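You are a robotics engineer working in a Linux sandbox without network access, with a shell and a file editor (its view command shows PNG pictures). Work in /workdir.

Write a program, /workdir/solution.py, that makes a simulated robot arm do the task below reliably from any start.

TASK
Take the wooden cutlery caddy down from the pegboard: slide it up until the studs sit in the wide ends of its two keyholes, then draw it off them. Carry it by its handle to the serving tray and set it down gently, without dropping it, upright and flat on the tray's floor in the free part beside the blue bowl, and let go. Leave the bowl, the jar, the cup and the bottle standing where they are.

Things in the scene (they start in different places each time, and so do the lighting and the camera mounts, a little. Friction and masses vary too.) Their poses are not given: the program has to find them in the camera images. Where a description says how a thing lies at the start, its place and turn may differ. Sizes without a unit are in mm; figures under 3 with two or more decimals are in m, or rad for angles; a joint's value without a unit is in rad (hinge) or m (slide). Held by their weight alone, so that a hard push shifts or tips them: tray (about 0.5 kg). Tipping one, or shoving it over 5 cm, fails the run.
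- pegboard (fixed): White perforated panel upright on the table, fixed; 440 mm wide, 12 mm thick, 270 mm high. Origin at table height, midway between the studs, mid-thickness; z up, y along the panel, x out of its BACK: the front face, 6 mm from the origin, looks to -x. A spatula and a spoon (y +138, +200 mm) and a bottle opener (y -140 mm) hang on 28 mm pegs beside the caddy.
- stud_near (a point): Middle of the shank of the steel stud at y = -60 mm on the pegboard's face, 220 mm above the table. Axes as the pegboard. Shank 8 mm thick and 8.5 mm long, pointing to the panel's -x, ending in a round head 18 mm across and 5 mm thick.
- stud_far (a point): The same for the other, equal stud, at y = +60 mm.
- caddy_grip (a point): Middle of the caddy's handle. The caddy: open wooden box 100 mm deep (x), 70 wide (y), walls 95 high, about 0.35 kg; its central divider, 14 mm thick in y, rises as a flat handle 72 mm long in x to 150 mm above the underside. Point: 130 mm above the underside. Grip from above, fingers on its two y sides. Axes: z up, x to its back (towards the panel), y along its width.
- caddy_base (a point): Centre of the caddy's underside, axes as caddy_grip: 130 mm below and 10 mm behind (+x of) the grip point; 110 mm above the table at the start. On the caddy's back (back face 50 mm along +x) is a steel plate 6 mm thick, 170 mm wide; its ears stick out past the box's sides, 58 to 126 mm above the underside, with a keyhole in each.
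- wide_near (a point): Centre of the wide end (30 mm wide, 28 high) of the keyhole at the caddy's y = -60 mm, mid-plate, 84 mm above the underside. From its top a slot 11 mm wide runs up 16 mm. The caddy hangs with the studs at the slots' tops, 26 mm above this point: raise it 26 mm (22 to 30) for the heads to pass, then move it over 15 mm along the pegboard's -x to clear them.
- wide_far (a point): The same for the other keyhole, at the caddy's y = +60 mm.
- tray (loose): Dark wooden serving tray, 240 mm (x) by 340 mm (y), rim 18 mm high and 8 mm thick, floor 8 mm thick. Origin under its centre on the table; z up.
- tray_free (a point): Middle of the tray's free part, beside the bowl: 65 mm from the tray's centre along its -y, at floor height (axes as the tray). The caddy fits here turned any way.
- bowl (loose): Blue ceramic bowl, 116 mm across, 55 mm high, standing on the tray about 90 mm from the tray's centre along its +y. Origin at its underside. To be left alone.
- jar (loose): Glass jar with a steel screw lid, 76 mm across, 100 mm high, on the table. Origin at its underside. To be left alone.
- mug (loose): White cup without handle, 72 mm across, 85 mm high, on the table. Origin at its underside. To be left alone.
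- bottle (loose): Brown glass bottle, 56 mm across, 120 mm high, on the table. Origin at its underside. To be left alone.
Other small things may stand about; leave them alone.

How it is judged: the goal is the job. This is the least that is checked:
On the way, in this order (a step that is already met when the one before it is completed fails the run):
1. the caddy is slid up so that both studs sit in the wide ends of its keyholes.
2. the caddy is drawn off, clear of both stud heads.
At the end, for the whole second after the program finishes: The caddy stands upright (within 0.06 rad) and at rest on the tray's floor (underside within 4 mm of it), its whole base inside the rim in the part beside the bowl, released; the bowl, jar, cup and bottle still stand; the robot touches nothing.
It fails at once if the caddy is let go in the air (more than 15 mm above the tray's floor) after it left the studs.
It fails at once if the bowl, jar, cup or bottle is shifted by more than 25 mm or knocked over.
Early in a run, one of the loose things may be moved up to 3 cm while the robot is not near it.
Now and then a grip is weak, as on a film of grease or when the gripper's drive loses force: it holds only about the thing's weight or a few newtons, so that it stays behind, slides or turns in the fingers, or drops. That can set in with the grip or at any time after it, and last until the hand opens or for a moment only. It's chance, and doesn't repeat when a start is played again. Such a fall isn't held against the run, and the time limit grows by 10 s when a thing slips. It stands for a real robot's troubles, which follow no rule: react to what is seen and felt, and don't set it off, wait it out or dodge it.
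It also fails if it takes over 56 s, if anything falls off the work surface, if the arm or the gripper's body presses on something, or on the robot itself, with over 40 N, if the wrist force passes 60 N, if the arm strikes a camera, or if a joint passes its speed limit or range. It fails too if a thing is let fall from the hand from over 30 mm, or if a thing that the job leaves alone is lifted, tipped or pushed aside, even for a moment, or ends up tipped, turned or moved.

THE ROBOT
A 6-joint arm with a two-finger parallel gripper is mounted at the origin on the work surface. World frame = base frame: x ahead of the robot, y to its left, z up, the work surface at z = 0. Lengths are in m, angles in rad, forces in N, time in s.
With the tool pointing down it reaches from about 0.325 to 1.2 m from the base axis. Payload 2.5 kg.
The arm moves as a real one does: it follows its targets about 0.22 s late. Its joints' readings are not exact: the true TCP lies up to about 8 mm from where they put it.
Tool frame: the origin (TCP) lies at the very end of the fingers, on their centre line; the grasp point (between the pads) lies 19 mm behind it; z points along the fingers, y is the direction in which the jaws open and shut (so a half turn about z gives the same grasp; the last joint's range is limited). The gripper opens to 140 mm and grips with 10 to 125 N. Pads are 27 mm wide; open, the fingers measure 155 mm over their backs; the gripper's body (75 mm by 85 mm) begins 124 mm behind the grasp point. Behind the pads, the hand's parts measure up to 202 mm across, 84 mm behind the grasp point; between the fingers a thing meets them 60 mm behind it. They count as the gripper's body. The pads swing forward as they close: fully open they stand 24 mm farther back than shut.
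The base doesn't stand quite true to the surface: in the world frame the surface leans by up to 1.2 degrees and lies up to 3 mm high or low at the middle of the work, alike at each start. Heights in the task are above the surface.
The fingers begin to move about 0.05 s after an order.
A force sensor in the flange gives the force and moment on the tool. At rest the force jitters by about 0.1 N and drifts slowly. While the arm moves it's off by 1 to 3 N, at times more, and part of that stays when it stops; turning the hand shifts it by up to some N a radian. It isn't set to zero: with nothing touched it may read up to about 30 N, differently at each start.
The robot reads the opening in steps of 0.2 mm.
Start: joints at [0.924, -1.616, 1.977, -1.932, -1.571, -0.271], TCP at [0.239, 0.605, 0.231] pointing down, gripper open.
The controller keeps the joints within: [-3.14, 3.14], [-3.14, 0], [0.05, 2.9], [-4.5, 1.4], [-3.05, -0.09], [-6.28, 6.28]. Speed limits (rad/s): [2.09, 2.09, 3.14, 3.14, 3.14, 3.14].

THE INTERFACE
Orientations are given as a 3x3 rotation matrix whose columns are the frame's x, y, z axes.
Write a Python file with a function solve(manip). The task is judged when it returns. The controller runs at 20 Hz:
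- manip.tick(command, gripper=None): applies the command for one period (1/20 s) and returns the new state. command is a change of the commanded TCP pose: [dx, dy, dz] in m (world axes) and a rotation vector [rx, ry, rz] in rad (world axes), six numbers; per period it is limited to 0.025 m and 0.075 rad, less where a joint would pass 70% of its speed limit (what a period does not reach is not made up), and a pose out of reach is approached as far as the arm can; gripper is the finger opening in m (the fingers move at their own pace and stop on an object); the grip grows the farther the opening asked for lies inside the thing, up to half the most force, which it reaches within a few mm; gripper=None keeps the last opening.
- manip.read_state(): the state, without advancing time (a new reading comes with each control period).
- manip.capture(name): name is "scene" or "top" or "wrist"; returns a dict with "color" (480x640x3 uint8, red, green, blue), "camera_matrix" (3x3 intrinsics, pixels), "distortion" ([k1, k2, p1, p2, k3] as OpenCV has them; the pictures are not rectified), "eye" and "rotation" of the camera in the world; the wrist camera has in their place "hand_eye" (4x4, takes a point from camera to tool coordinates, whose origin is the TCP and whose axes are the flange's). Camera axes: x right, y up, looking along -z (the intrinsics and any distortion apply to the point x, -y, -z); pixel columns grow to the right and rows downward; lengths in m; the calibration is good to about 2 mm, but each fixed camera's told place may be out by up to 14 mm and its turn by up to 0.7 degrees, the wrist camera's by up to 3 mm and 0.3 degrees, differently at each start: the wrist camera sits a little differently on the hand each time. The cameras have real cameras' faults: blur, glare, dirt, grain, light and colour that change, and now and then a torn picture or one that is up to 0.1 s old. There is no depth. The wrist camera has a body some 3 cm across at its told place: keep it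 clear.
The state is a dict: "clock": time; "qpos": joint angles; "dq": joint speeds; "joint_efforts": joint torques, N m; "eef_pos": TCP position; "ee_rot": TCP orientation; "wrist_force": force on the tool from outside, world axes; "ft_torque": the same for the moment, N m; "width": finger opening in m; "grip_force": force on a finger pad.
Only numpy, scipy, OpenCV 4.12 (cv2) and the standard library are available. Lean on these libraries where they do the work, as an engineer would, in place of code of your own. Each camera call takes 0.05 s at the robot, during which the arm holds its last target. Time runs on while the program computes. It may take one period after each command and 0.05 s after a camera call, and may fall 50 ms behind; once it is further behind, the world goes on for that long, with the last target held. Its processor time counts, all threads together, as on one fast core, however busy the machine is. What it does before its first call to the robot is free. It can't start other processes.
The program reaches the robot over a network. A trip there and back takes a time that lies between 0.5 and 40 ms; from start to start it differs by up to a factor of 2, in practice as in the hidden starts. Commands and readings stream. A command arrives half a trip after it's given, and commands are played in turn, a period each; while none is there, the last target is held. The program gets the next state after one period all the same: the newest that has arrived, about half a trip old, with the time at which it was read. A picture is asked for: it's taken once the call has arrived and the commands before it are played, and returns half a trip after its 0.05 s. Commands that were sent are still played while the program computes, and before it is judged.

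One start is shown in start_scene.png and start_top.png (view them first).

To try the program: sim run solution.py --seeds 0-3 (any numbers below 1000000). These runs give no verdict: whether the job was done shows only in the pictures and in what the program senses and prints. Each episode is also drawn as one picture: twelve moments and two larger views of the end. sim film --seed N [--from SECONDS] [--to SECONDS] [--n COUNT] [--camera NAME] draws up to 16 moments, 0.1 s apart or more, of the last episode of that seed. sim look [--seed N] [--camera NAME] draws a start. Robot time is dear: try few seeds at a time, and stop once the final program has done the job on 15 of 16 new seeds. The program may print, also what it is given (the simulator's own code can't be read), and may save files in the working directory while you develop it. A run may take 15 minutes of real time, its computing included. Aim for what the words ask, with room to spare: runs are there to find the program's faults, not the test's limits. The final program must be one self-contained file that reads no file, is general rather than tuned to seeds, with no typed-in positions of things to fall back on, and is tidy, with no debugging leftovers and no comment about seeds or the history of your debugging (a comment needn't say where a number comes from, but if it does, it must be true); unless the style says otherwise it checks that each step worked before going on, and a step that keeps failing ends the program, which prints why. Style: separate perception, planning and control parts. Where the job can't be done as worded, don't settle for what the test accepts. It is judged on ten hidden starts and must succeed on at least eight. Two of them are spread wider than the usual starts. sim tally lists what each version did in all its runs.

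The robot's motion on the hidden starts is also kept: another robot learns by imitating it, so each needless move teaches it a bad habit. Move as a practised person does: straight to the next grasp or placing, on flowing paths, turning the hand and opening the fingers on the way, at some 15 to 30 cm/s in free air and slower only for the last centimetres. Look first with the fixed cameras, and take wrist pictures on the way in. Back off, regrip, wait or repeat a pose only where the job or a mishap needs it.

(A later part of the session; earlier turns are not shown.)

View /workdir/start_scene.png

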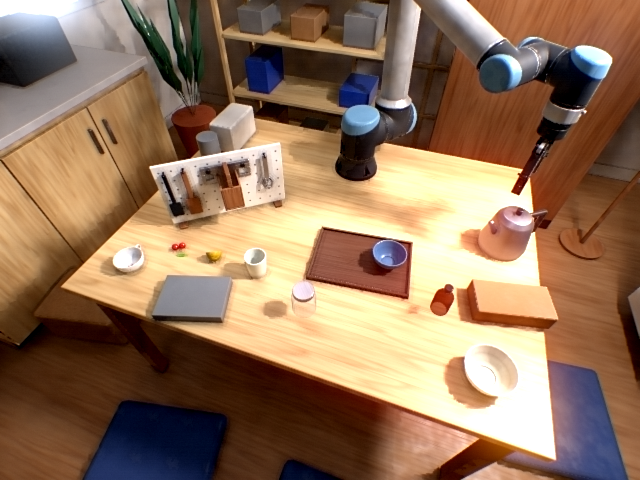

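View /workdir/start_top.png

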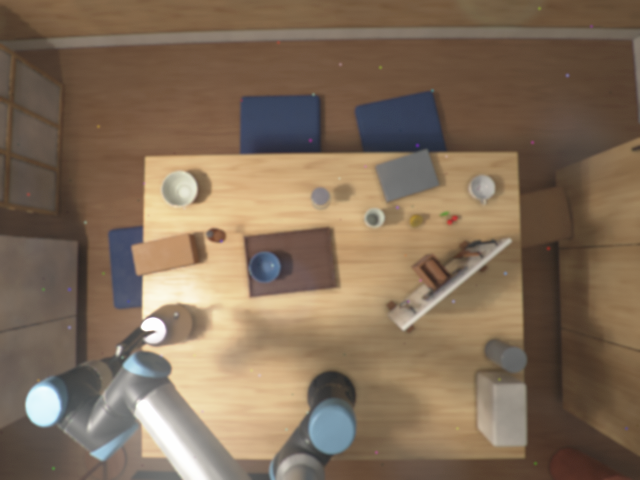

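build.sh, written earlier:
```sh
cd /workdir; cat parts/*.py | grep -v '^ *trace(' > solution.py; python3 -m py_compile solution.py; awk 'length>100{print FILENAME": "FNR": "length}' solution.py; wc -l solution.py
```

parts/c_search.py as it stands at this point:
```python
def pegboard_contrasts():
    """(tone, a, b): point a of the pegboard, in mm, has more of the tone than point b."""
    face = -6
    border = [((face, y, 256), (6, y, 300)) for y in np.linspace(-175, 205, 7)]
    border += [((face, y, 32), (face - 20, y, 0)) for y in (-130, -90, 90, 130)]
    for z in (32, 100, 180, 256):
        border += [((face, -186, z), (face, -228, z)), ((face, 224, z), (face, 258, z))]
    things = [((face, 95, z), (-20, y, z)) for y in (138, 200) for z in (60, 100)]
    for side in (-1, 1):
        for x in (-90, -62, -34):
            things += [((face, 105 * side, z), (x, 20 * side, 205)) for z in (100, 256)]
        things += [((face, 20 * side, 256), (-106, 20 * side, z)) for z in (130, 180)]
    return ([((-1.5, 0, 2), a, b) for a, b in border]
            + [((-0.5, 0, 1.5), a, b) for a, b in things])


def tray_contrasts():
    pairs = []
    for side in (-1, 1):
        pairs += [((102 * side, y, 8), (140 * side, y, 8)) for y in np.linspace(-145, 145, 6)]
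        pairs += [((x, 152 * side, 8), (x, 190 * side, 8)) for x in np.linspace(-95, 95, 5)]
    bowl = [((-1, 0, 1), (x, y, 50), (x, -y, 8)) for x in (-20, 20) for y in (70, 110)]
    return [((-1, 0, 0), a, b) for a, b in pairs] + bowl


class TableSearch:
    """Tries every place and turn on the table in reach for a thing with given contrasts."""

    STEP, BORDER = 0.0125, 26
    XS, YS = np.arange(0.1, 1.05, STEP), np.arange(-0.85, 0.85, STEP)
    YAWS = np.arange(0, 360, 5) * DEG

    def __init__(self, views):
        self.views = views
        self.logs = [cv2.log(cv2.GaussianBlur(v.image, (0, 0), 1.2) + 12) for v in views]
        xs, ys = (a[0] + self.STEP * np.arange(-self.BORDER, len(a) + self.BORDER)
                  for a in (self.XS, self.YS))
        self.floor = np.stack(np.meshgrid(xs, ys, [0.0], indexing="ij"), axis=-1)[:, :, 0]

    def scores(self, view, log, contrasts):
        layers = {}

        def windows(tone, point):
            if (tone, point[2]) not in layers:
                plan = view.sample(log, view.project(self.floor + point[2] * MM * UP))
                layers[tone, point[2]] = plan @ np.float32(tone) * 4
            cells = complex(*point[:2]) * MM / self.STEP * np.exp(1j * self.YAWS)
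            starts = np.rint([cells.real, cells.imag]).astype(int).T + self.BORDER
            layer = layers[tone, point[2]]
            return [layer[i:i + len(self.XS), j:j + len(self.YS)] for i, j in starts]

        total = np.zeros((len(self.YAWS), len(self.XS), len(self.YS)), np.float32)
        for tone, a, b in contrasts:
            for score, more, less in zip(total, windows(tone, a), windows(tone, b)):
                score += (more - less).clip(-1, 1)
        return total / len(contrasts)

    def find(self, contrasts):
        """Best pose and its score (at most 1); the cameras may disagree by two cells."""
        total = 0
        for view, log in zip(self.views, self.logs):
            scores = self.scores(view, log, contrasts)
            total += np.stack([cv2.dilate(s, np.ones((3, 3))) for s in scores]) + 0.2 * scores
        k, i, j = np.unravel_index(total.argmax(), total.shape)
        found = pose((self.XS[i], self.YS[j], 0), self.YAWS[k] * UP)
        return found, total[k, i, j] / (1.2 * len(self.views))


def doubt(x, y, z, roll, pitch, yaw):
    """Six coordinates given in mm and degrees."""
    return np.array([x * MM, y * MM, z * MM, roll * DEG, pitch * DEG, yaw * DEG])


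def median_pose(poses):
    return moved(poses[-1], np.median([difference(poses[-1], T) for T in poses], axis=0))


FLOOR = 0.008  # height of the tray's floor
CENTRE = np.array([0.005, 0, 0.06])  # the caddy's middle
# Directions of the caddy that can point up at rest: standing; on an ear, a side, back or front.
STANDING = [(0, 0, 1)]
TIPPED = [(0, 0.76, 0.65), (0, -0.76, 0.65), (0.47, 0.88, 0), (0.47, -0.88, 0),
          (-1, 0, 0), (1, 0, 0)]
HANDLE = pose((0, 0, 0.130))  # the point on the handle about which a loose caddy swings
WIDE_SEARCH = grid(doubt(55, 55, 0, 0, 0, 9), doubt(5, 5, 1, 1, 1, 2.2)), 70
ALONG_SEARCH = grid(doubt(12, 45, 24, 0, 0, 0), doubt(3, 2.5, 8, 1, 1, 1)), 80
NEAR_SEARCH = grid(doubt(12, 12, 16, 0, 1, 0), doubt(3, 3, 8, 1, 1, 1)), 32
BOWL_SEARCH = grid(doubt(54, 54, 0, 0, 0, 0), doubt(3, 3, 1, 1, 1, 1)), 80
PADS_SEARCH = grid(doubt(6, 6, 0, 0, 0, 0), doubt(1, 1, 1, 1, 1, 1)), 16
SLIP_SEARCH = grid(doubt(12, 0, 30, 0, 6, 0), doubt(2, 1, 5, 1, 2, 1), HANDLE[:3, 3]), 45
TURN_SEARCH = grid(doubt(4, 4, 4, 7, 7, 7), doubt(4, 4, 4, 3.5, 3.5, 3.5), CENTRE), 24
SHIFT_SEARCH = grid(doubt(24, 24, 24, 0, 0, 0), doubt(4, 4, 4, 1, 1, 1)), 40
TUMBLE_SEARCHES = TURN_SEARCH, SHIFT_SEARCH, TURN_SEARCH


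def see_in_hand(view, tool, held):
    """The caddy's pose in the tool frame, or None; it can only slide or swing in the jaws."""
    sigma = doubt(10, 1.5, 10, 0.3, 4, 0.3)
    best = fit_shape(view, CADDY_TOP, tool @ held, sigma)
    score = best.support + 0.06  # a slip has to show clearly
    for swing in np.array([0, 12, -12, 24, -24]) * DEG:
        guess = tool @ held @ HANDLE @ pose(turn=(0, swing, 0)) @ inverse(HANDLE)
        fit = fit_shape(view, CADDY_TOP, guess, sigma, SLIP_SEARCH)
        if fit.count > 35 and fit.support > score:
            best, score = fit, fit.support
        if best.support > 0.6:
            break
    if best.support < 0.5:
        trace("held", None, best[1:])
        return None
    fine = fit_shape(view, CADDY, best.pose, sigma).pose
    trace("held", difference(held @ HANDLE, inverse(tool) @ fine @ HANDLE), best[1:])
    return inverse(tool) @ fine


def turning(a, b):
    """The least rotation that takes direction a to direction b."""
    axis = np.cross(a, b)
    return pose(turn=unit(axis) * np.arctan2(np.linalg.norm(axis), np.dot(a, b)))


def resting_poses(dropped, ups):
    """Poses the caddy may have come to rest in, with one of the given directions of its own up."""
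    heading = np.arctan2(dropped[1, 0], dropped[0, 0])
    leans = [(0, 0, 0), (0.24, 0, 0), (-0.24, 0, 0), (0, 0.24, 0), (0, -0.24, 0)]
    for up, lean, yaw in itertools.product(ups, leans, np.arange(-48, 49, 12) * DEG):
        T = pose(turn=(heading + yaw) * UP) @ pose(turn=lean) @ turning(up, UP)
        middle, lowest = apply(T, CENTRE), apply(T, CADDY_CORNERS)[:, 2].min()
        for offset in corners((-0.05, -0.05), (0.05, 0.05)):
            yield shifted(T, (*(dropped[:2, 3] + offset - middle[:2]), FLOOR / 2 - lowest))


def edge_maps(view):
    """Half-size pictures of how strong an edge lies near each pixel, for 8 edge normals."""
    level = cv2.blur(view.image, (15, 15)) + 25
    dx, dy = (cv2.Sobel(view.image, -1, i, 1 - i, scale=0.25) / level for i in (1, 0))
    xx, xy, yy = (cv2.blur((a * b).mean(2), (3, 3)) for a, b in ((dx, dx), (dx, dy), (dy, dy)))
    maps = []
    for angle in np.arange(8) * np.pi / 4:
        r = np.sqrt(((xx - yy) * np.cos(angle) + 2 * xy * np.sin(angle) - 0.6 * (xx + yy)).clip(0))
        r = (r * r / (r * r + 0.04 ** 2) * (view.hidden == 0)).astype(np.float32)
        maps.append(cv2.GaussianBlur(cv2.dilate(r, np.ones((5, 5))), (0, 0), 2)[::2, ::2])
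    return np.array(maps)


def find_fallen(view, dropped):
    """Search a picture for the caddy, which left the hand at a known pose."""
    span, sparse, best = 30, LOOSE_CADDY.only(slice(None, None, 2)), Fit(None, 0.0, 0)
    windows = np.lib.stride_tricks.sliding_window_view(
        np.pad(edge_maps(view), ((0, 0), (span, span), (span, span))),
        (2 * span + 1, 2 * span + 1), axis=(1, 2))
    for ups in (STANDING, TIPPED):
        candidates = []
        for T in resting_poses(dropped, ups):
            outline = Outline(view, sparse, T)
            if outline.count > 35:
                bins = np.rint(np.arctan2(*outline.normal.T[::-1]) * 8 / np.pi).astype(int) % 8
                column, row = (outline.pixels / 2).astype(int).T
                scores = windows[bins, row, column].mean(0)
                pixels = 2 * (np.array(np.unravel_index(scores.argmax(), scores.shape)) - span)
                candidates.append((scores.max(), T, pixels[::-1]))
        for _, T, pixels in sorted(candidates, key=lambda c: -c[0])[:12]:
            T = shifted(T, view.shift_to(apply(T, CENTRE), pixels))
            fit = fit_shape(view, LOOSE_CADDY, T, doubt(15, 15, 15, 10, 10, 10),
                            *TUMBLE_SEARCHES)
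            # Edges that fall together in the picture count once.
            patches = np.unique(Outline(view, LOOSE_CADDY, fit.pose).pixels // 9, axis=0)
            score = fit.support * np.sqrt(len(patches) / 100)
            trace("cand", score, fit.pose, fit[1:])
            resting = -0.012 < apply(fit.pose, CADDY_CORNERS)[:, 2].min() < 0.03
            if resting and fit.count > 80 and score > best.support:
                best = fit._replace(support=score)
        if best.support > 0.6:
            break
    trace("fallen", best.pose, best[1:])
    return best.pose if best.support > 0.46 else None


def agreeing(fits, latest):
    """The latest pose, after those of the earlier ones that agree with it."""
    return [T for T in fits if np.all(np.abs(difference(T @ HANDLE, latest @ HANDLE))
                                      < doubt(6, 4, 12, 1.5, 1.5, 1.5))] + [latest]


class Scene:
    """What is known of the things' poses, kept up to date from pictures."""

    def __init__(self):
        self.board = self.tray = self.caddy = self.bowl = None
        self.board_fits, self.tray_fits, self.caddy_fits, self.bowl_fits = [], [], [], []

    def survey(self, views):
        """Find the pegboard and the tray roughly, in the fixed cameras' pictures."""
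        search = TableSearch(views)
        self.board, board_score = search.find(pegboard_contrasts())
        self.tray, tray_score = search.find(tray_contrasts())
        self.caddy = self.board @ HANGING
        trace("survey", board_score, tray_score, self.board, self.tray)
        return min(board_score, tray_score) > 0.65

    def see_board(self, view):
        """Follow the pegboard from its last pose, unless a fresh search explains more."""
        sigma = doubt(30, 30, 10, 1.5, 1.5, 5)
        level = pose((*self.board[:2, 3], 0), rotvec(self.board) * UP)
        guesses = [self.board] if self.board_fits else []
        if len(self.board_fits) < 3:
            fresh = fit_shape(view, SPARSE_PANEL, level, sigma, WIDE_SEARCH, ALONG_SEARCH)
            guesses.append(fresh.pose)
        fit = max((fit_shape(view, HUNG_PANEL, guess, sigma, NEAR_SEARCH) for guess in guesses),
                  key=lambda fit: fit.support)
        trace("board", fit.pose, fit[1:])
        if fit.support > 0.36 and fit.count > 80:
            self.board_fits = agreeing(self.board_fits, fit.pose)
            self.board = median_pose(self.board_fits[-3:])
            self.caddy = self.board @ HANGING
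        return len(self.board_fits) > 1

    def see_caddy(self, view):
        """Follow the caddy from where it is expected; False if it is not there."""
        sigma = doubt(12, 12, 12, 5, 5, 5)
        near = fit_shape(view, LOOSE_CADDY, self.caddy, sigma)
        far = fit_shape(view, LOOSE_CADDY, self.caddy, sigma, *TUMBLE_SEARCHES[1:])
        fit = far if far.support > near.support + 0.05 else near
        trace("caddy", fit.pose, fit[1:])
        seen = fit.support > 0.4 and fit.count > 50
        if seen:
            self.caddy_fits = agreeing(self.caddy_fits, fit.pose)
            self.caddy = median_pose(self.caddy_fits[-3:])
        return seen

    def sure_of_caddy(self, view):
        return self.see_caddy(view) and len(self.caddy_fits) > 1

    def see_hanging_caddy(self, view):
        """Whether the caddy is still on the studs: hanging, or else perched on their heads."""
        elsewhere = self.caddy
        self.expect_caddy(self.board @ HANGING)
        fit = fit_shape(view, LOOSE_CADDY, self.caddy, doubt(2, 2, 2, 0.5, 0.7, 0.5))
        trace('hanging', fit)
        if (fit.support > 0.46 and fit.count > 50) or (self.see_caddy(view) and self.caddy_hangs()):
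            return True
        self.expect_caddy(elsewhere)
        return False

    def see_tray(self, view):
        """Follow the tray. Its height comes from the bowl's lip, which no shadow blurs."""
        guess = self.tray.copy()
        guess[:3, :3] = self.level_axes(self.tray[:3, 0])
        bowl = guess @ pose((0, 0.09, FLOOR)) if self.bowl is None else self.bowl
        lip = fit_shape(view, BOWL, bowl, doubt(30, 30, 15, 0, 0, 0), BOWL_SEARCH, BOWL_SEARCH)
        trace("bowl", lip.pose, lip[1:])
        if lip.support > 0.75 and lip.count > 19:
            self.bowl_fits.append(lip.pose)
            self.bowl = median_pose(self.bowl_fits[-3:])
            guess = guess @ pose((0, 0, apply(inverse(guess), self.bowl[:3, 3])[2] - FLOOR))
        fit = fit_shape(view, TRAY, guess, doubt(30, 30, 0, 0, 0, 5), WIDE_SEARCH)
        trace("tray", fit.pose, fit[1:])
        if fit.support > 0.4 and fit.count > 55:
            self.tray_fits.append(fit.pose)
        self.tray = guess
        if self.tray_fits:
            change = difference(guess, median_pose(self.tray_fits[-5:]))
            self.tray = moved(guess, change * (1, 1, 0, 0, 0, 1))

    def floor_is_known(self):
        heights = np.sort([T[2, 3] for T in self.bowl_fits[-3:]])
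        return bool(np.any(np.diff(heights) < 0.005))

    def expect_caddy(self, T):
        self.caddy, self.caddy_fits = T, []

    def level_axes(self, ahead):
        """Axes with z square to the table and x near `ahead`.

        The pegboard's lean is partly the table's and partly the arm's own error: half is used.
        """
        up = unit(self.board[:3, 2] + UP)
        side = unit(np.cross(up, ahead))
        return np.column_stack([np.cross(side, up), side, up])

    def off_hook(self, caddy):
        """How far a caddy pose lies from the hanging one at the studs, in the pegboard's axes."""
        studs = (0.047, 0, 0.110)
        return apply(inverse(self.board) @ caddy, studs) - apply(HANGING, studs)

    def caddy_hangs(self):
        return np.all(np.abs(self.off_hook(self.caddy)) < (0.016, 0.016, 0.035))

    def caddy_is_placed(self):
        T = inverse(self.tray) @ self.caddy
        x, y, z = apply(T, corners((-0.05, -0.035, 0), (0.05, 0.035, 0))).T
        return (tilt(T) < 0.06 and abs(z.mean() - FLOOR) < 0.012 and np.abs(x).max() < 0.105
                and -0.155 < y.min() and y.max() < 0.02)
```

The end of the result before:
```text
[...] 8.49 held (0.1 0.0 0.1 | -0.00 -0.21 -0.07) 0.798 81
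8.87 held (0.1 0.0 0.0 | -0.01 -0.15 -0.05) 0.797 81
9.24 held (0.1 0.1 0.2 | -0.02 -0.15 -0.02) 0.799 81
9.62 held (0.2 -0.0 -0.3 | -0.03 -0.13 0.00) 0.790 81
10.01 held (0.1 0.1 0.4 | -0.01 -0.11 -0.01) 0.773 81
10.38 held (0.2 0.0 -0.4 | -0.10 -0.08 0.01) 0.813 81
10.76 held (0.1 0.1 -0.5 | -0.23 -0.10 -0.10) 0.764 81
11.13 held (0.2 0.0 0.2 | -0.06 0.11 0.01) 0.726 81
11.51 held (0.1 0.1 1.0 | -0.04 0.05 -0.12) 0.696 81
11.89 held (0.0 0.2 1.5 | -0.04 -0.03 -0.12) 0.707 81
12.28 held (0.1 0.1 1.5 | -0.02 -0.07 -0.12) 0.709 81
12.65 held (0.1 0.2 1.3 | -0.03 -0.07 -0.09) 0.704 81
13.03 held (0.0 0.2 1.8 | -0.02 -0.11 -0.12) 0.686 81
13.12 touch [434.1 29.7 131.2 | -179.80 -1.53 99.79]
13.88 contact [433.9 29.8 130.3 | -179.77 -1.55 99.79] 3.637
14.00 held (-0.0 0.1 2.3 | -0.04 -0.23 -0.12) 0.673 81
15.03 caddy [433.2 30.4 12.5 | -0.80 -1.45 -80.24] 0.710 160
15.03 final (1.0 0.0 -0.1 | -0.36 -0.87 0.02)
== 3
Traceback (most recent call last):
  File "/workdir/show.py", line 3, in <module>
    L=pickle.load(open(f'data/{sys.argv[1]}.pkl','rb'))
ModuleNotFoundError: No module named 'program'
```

```bash
cd /workdir && sed -i "s/trace('hanging', fit)/trace('hanging', *fit)/" parts/c_search.py && bash build.sh && grep -c trace solution.py; md5sum solution.py; sim run solution.py --seeds 100-103
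```

```text
1205 solution.py
0
a23b5add798a97562fb5dc609540a642  solution.py
seed 100: ran (14.36 s, 0.17 s of it while the program computed)
  peaks (forces smoothed over 0.04 s; joint_speed as a share of its limit): {'wrist_N': 10.6, 'joint_speed': 0.31}
  printed:
    The caddy stands on the tray at (1, -65) mm, leaning 0.007 rad.
seed 101: ran (13.78 s, 0.22 s of it while the program computed)
  peaks (forces smoothed over 0.04 s; joint_speed as a share of its limit): {'wrist_N': 6.8, 'joint_speed': 0.3}
  printed:
    The caddy stands on the tray at (0, -65) mm, leaning 0.007 rad.
seed 102: ran (15.34 s, 0.23 s of it while the program computed)
  peaks (forces smoothed over 0.04 s; joint_speed as a share of its limit): {'wrist_N': 13.39, 'joint_speed': 0.3}
  printed:
    At 6.7 s the caddy did not come up with the hand.
    The caddy stands on the tray at (1, -65) mm, leaning 0.003 rad.
seed 103: ran (12.49 s, 0.21 s of it while the program computed)
  peaks (forces smoothed over 0.04 s; joint_speed as a share of its limit): {'wrist_N': 12.75, 'joint_speed': 0.3}
  printed:
    The caddy stands on the tray at (1, -65) mm, leaning 0.001 rad.
seed 100 drawn, picture: /workdir/pics/film_48_100.png
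seed 101 drawn, picture: /workdir/pics/film_48_101.png
seed 102 drawn, picture: /workdir/pics/film_48_102.png
seed 103 drawn, picture: /workdir/pics/film_48_103.png
4 run
```

View /workdir/pics/film_48_102.png

View /workdir/pics/film_48_100.png

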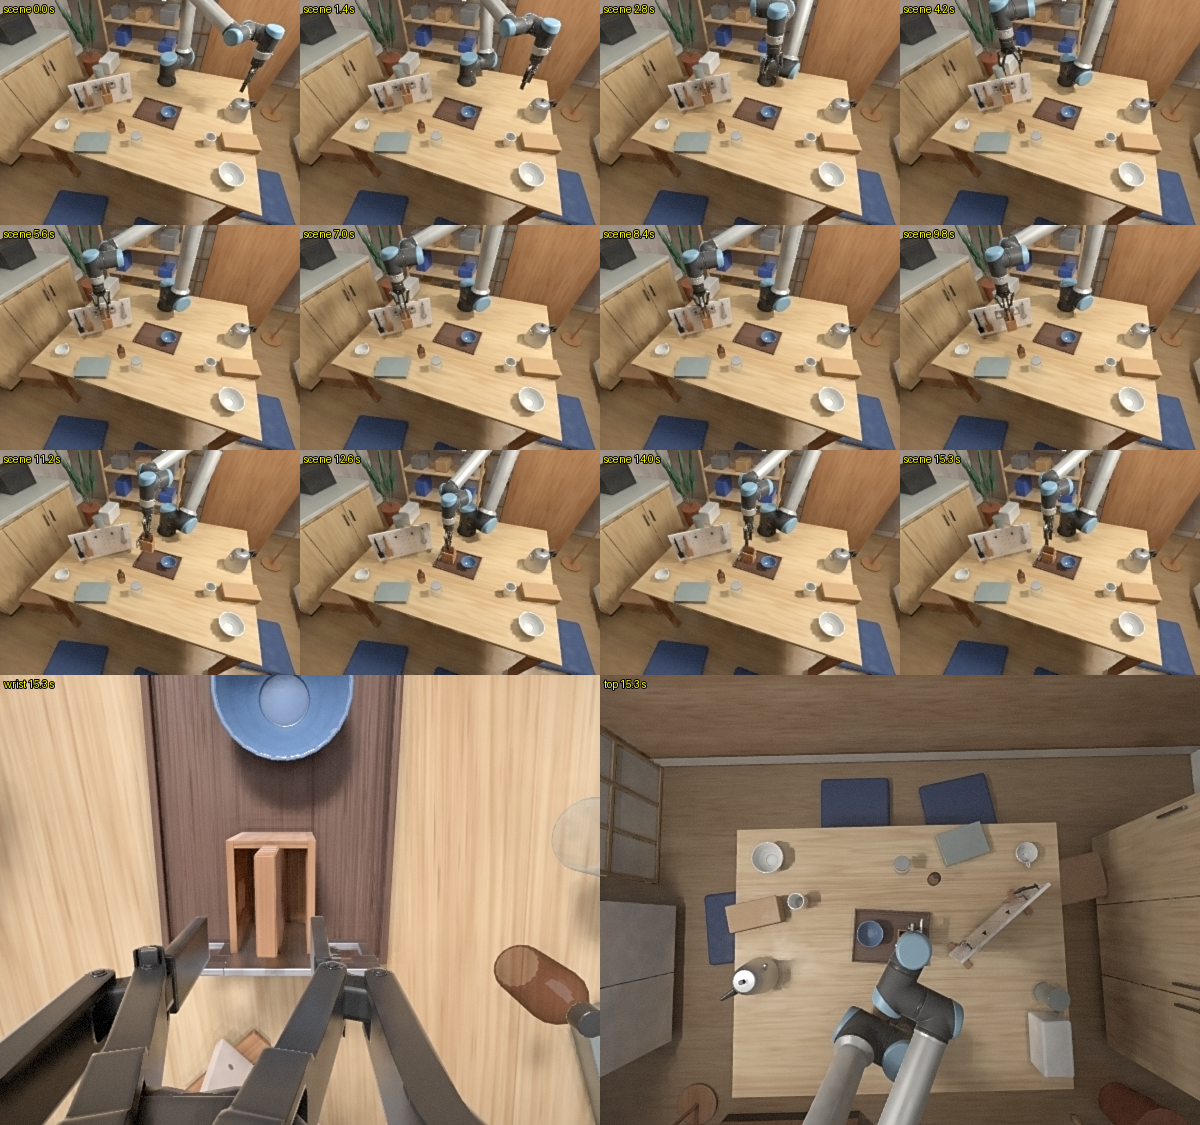

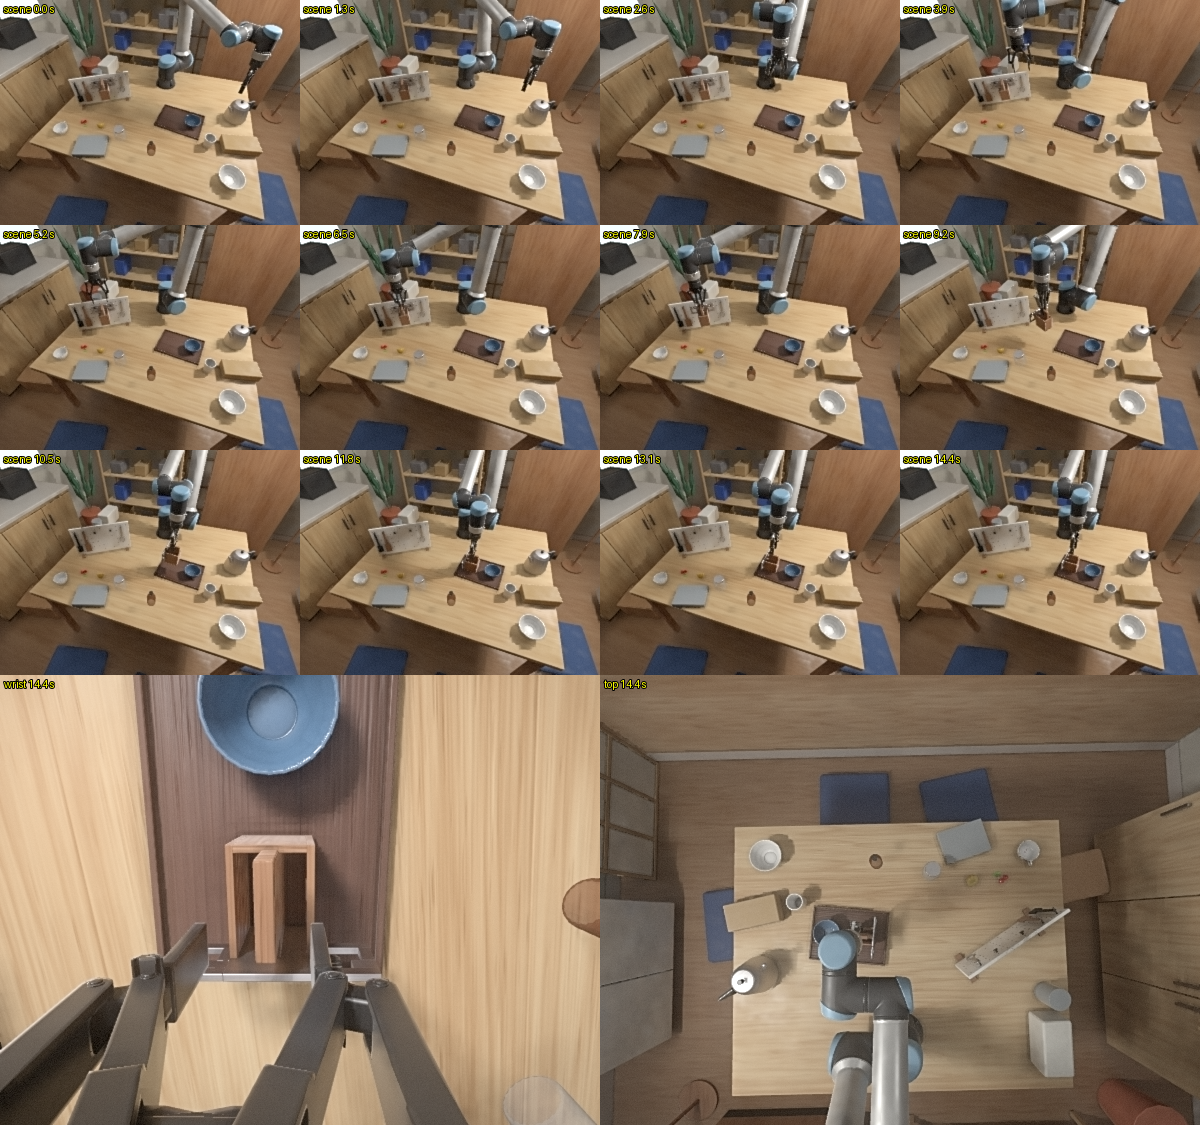

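```bash
cd /workdir && sim run solution.py --seeds 104-109
```

```text
seed 104: ran (14.32 s, 0.2 s of it while the program computed)
  peaks (forces smoothed over 0.04 s; joint_speed as a share of its limit): {'wrist_N': 7.31, 'joint_speed': 0.3}
  printed:
    The caddy stands on the tray at (1, -65) mm, leaning 0.007 rad.
seed 105: ran (13.54 s, 0.2 s of it while the program computed)
  peaks (forces smoothed over 0.04 s; joint_speed as a share of its limit): {'wrist_N': 15.13, 'joint_speed': 0.29}
  printed:
    The caddy stands on the tray at (1, -65) mm, leaning 0.004 rad.
seed 106: ran (13.27 s, 0.21 s of it while the program computed)
  peaks (forces smoothed over 0.04 s; joint_speed as a share of its limit): {'wrist_N': 17.12, 'joint_speed': 0.29}
  printed:
    The caddy stands on the tray at (1, -66) mm, leaning 0.002 rad.
seed 107: ran (13.63 s, 0.14 s of it while the program computed)
  peaks (forces smoothed over 0.04 s; joint_speed as a share of its limit): {'wrist_N': 12.54, 'joint_speed': 0.3}
  printed:
    The caddy stands on the tray at (0, -64) mm, leaning 0.006 rad.
seed 108: ran (13.87 s, 0.14 s of it while the program computed)
  peaks (forces smoothed over 0.04 s; joint_speed as a share of its limit): {'wrist_N': 7.19, 'joint_speed': 0.31}
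  printed:
    The caddy stands on the tray at (0, -65) mm, leaning 0.007 rad.
seed 109: ran (16.78 s, 0.18 s of it while the program computed)
  peaks (forces smoothed over 0.04 s; joint_speed as a share of its limit): {'wrist_N': 9.01, 'joint_speed': 0.3}
  printed:
    At 7.1 s the caddy did not come up with the hand.
    The caddy stands on the tray at (1, -65) mm, leaning 0.010 rad.
seed 104 drawn, picture: /workdir/pics/film_54_104.png
seed 105 drawn, picture: /workdir/pics/film_54_105.png
seed 106 drawn, picture: /workdir/pics/film_54_106.png
seed 107 drawn, picture: /workdir/pics/film_54_107.png
seed 108 drawn, picture: /workdir/pics/film_54_108.png
seed 109 drawn, picture: /workdir/pics/film_54_109.png
6 run
```

```bash
cd /workdir && sim run solution.py --seeds 110-115
```

```text
seed 110: ran (13.37 s, 0.24 s of it while the program computed)
  peaks (forces smoothed over 0.04 s; joint_speed as a share of its limit): {'wrist_N': 7.78, 'joint_speed': 0.3}
  printed:
    The caddy stands on the tray at (0, -65) mm, leaning 0.004 rad.
seed 111: ran (13.3 s, 0.23 s of it while the program computed)
  peaks (forces smoothed over 0.04 s; joint_speed as a share of its limit): {'wrist_N': 11.96, 'joint_speed': 0.31}
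  printed:
    The caddy stands on the tray at (1, -64) mm, leaning 0.009 rad.
seed 112: ran (15.22 s, 0.14 s of it while the program computed)
  peaks (forces smoothed over 0.04 s; joint_speed as a share of its limit): {'wrist_N': 14.3, 'joint_speed': 0.32}
  printed:
    The caddy stands on the tray at (1, -67) mm, leaning 0.009 rad.
seed 113: ran (13.47 s, 0.21 s of it while the program computed)
  peaks (forces smoothed over 0.04 s; joint_speed as a share of its limit): {'wrist_N': 9.78, 'joint_speed': 0.31}
  printed:
    The caddy stands on the tray at (1, -70) mm, leaning 0.005 rad.
seed 114: ran (13.1 s, 0.13 s of it while the program computed)
  peaks (forces smoothed over 0.04 s; joint_speed as a share of its limit): {'wrist_N': 14.88, 'joint_speed': 0.32}
  printed:
    The caddy stands on the tray at (1, -69) mm, leaning 0.004 rad.
seed 115: ran (12.81 s, 0.13 s of it while the program computed)
  peaks (forces smoothed over 0.04 s; joint_speed as a share of its limit): {'wrist_N': 13.72, 'joint_speed': 0.3}
  printed:
    The caddy stands on the tray at (0, -66) mm, leaning 0.008 rad.
seed 110 drawn, picture: /workdir/pics/film_60_110.png
seed 111 drawn, picture: /workdir/pics/film_60_111.png
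seed 112 drawn, picture: /workdir/pics/film_60_112.png
seed 113 drawn, picture: /workdir/pics/film_60_113.png
seed 114 drawn, picture: /workdir/pics/film_60_114.png
seed 115 drawn, picture: /workdir/pics/film_60_115.png
6 run
```

```bash
cd /workdir && python3 - <<'E'
import cv2,glob,numpy as np
fs=[glob.glob(f'pics/film_*_{s}.png')[-1] for s in range(100,116)]
for k in range(2):
    rows=[]
    for s,f in list(zip(range(100,116),fs))[8*k:8*k+8]:
        im=cv2.imread(f)
        a=cv2.resize(im[20:225,0:300],None,fx=1.6,fy=1.6,interpolation=cv2.INTER_CUBIC)[40:300,30:450]
        b=cv2.resize(im[470:675,900:1200],None,fx=1.6,fy=1.6,interpolation=cv2.INTER_CUBIC)[40:300,30:450]
        w=cv2.resize(im[675:1125,0:600],(347,260),interpolation=cv2.INTER_AREA)
        r=np.hstack([a,b,w]);cv2.putText(r,str(s),(5,25),0,.9,(0,255,255),2);rows.append(r)
    cv2.imwrite(f'pics/end{k}.png',np.hstack([np.vstack(rows[:4]),np.vstack(rows[4:])]))
E
sim tally | tail -30; md5sum solution.py; grep -nE "seed|trace|debug|open\(" solution.py; python3 -m pyflakes solution.py 2>&1 | head
```

View /workdir/pics/end0.png

View /workdir/pics/end1.png

```text
version 1, grab.py: 2 runs, on seeds 0-1; peak wrist force 0 N, highest fall 0 mm, largest shift of a thing to be left alone 0 mm
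version 2, grab.py: 14 runs, on seeds 2-15; peak wrist force 0 N, highest fall 0 mm, largest shift of a thing to be left alone 0 mm
version 3, probe.py: 1 runs, on seeds 1; peak wrist force 1 N, highest fall 0 mm, largest shift of a thing to be left alone 0 mm
version 4, try.py: 4 runs, on seeds 1-3; peak wrist force 33 N, highest fall 0 mm, largest shift of a thing to be left alone 0 mm
version 5, try.py: 6 runs, on seeds 4-9; peak wrist force 63 N, highest fall 115 mm, largest shift of a thing to be left alone 0 mm
version 6, try.py: 1 runs, on seeds 7; peak wrist force 1 N, highest fall 0 mm, largest shift of a thing to be left alone 0 mm
version 7, try.py: 5 runs, on seeds 4-8; peak wrist force 19 N, highest fall 0 mm, largest shift of a thing to be left alone 0 mm
version 8, try.py: 4 runs, on seeds 9-12; peak wrist force 17 N, highest fall 90 mm, largest shift of a thing to be left alone 0 mm
version 9, try.py: 1 runs, on seeds 13; peak wrist force 53 N, highest fall 0 mm, largest shift of a thing to be left alone 0 mm
version 10, try.py: 3 runs, on seeds 13-15; peak wrist force 34 N, highest fall 67 mm, largest shift of a thing to be left alone 0 mm
version 11, try.py: 3 runs, on seeds 3,14-15; peak wrist force 14 N, highest fall 0 mm, largest shift of a thing to be left alone 0 mm
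version 12, solution.py as it stands: 16 runs, on seeds 100-115; peak wrist force 17 N, highest fall 0 mm, largest shift of a thing to be left alone 0 mm
a23b5add798a97562fb5dc609540a642  solution.py
869:    def open(self, opening):
1136:        arm.open(0.06)
1150:        arm.open(READY)
```

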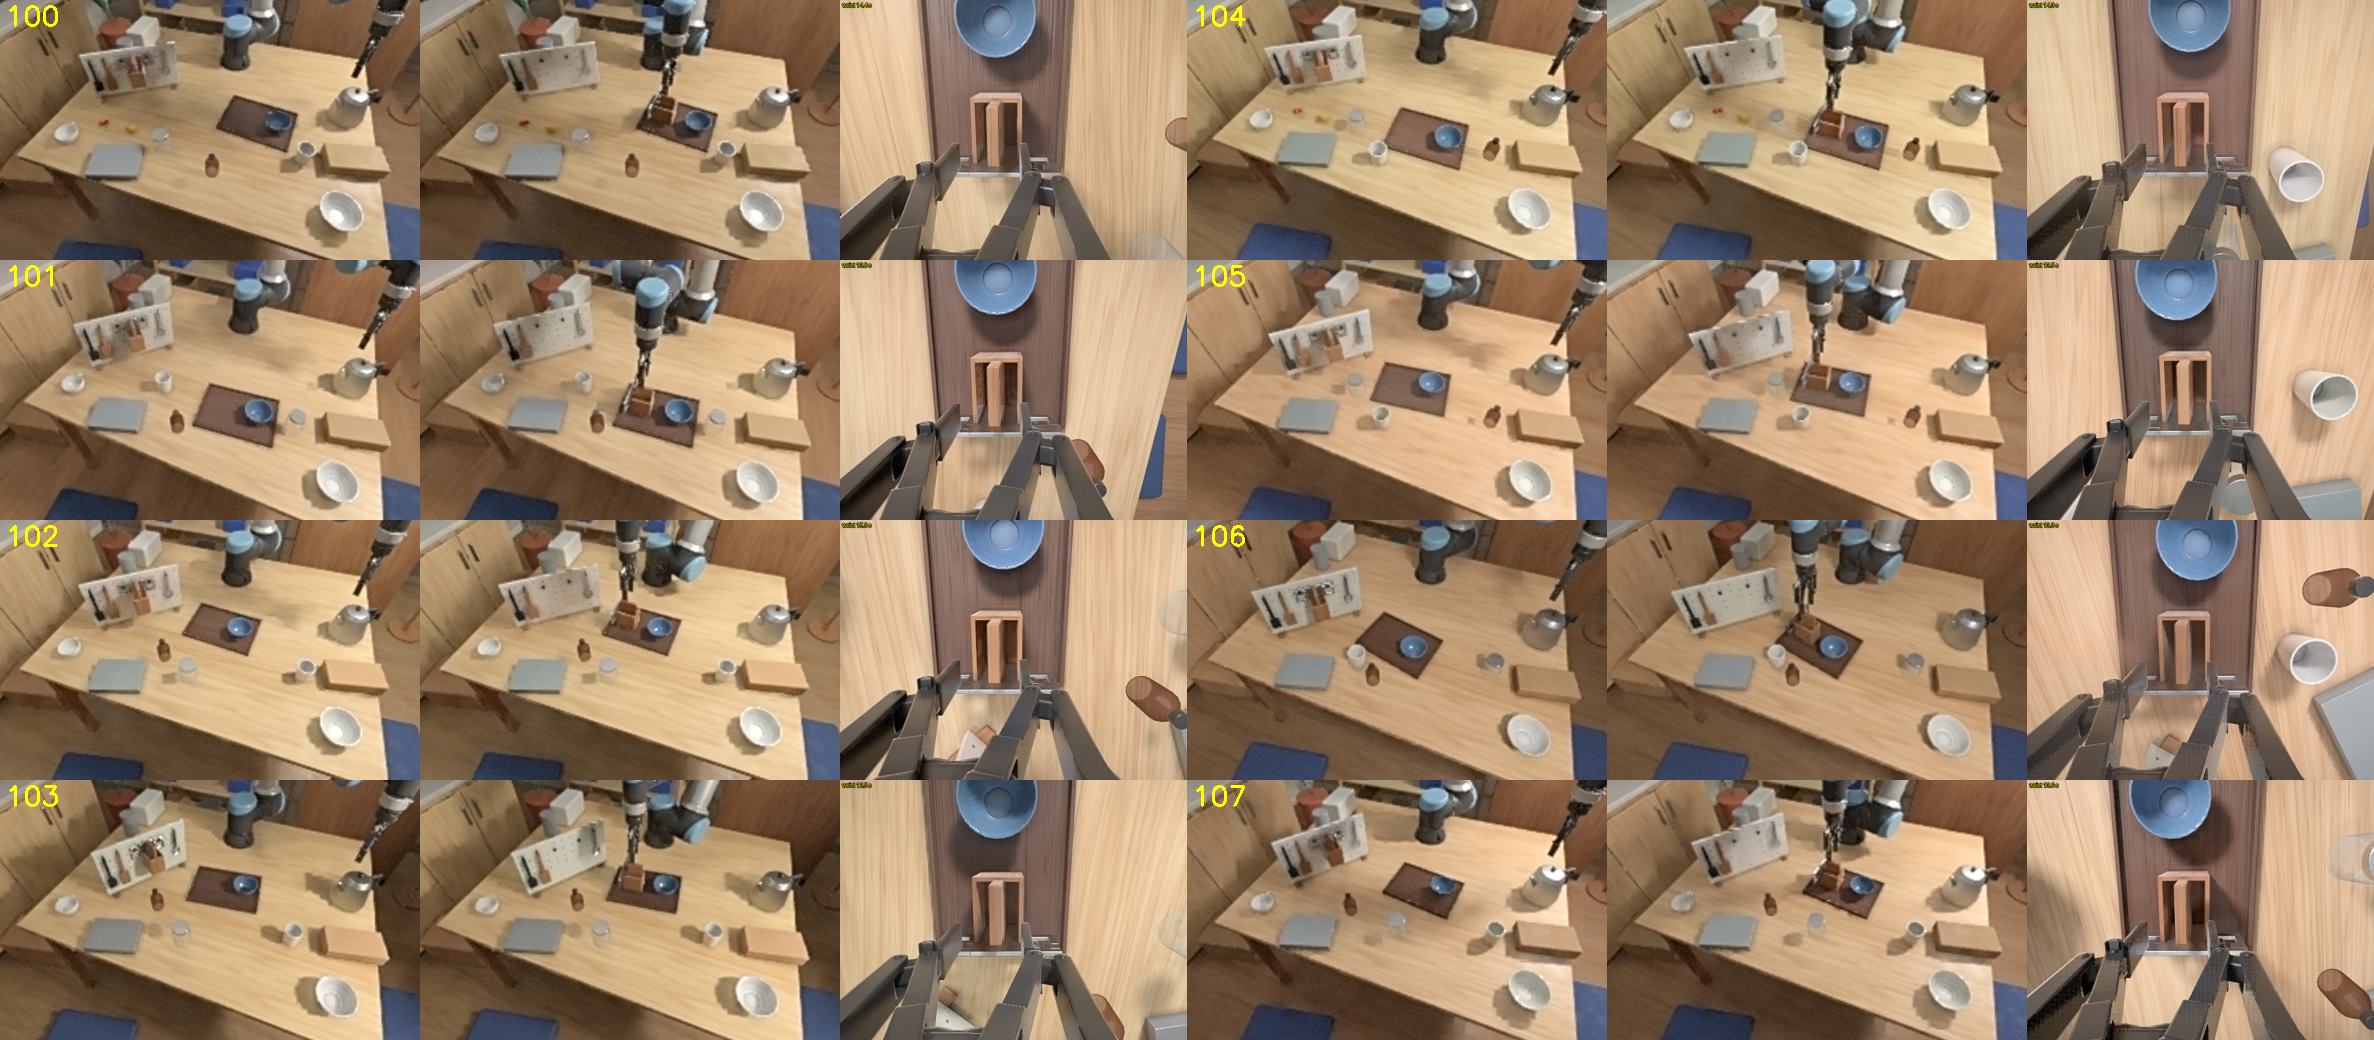

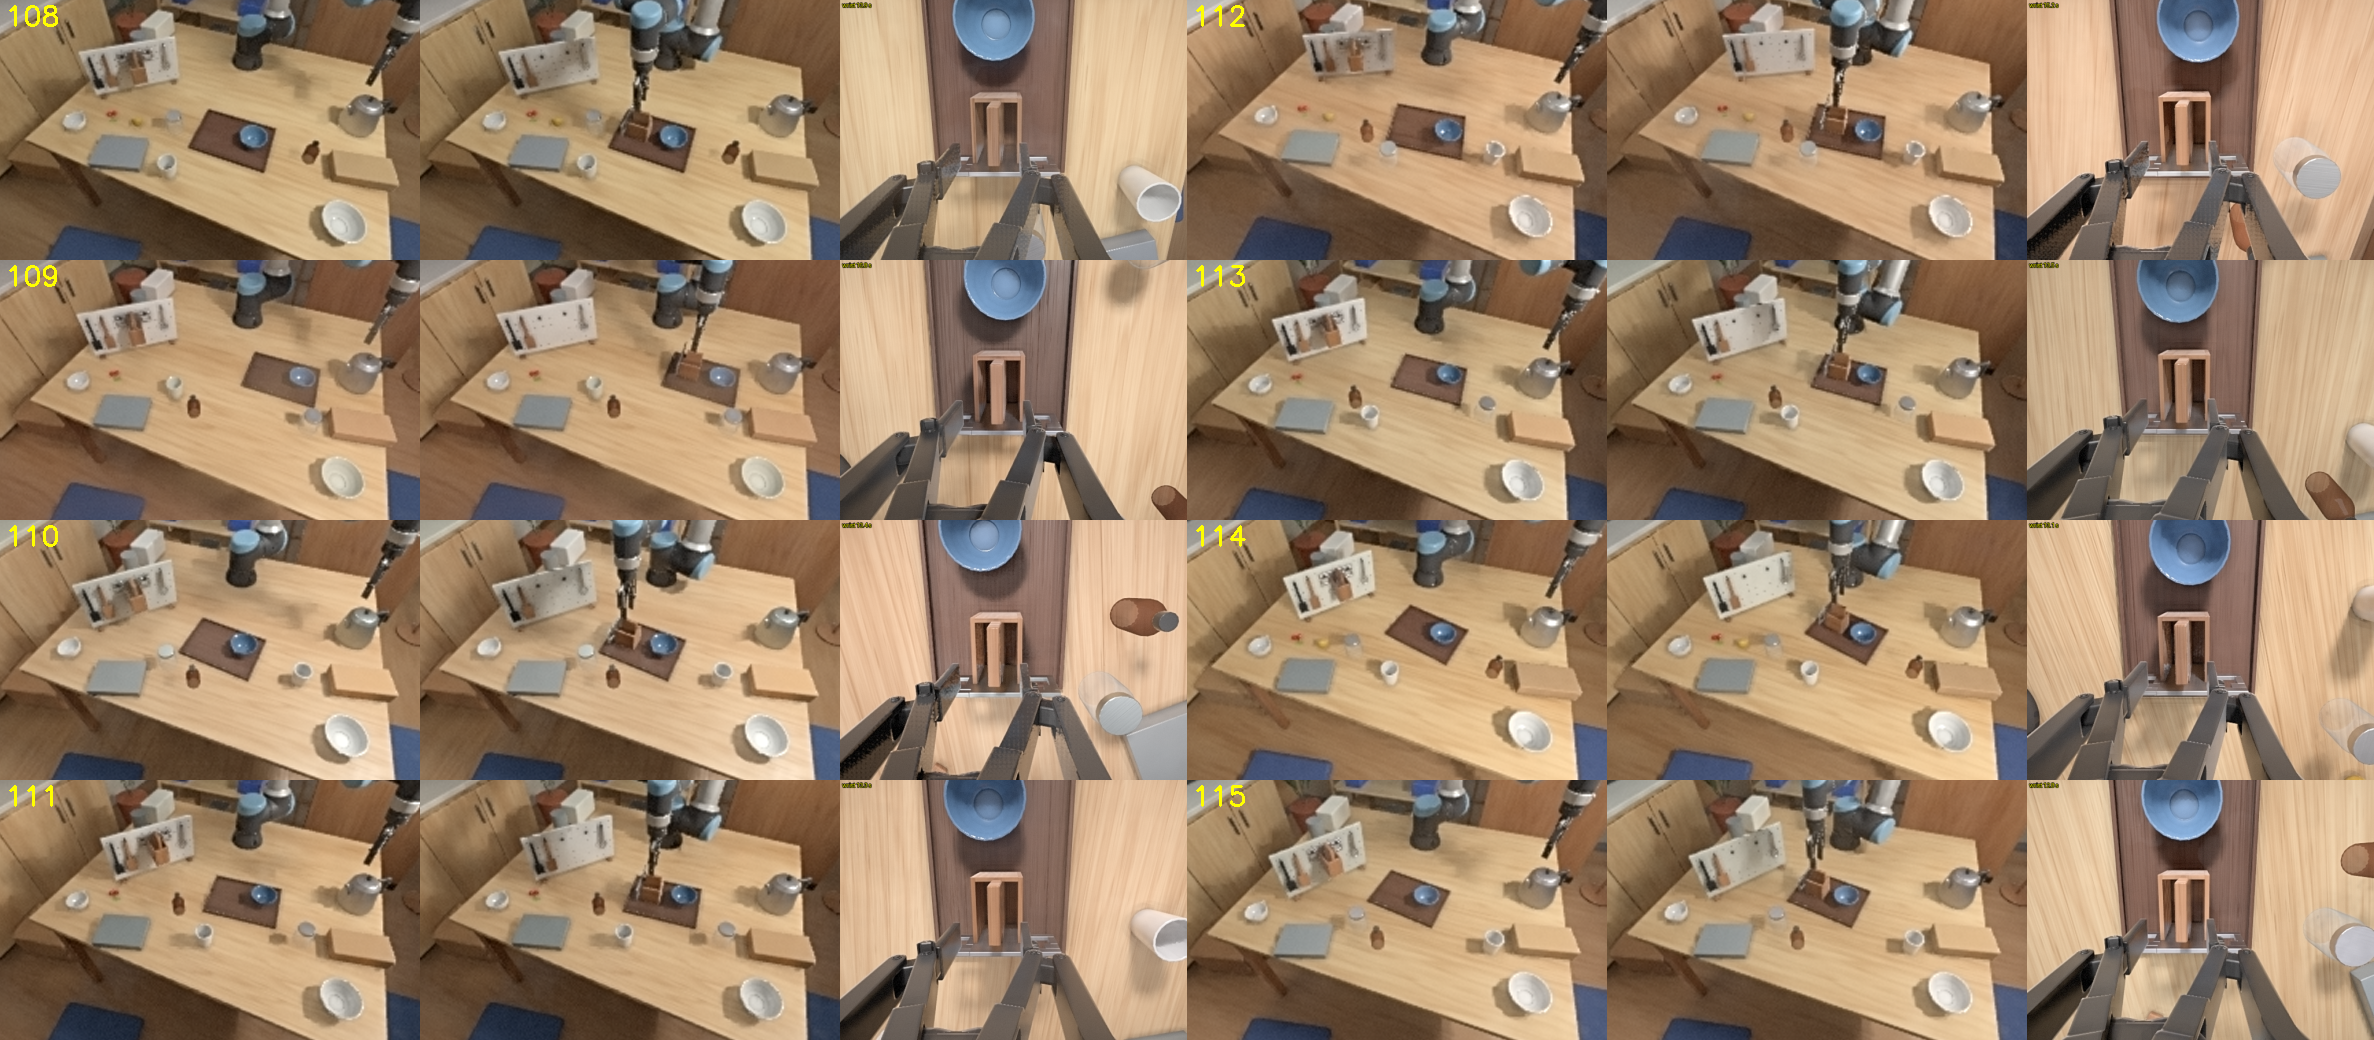

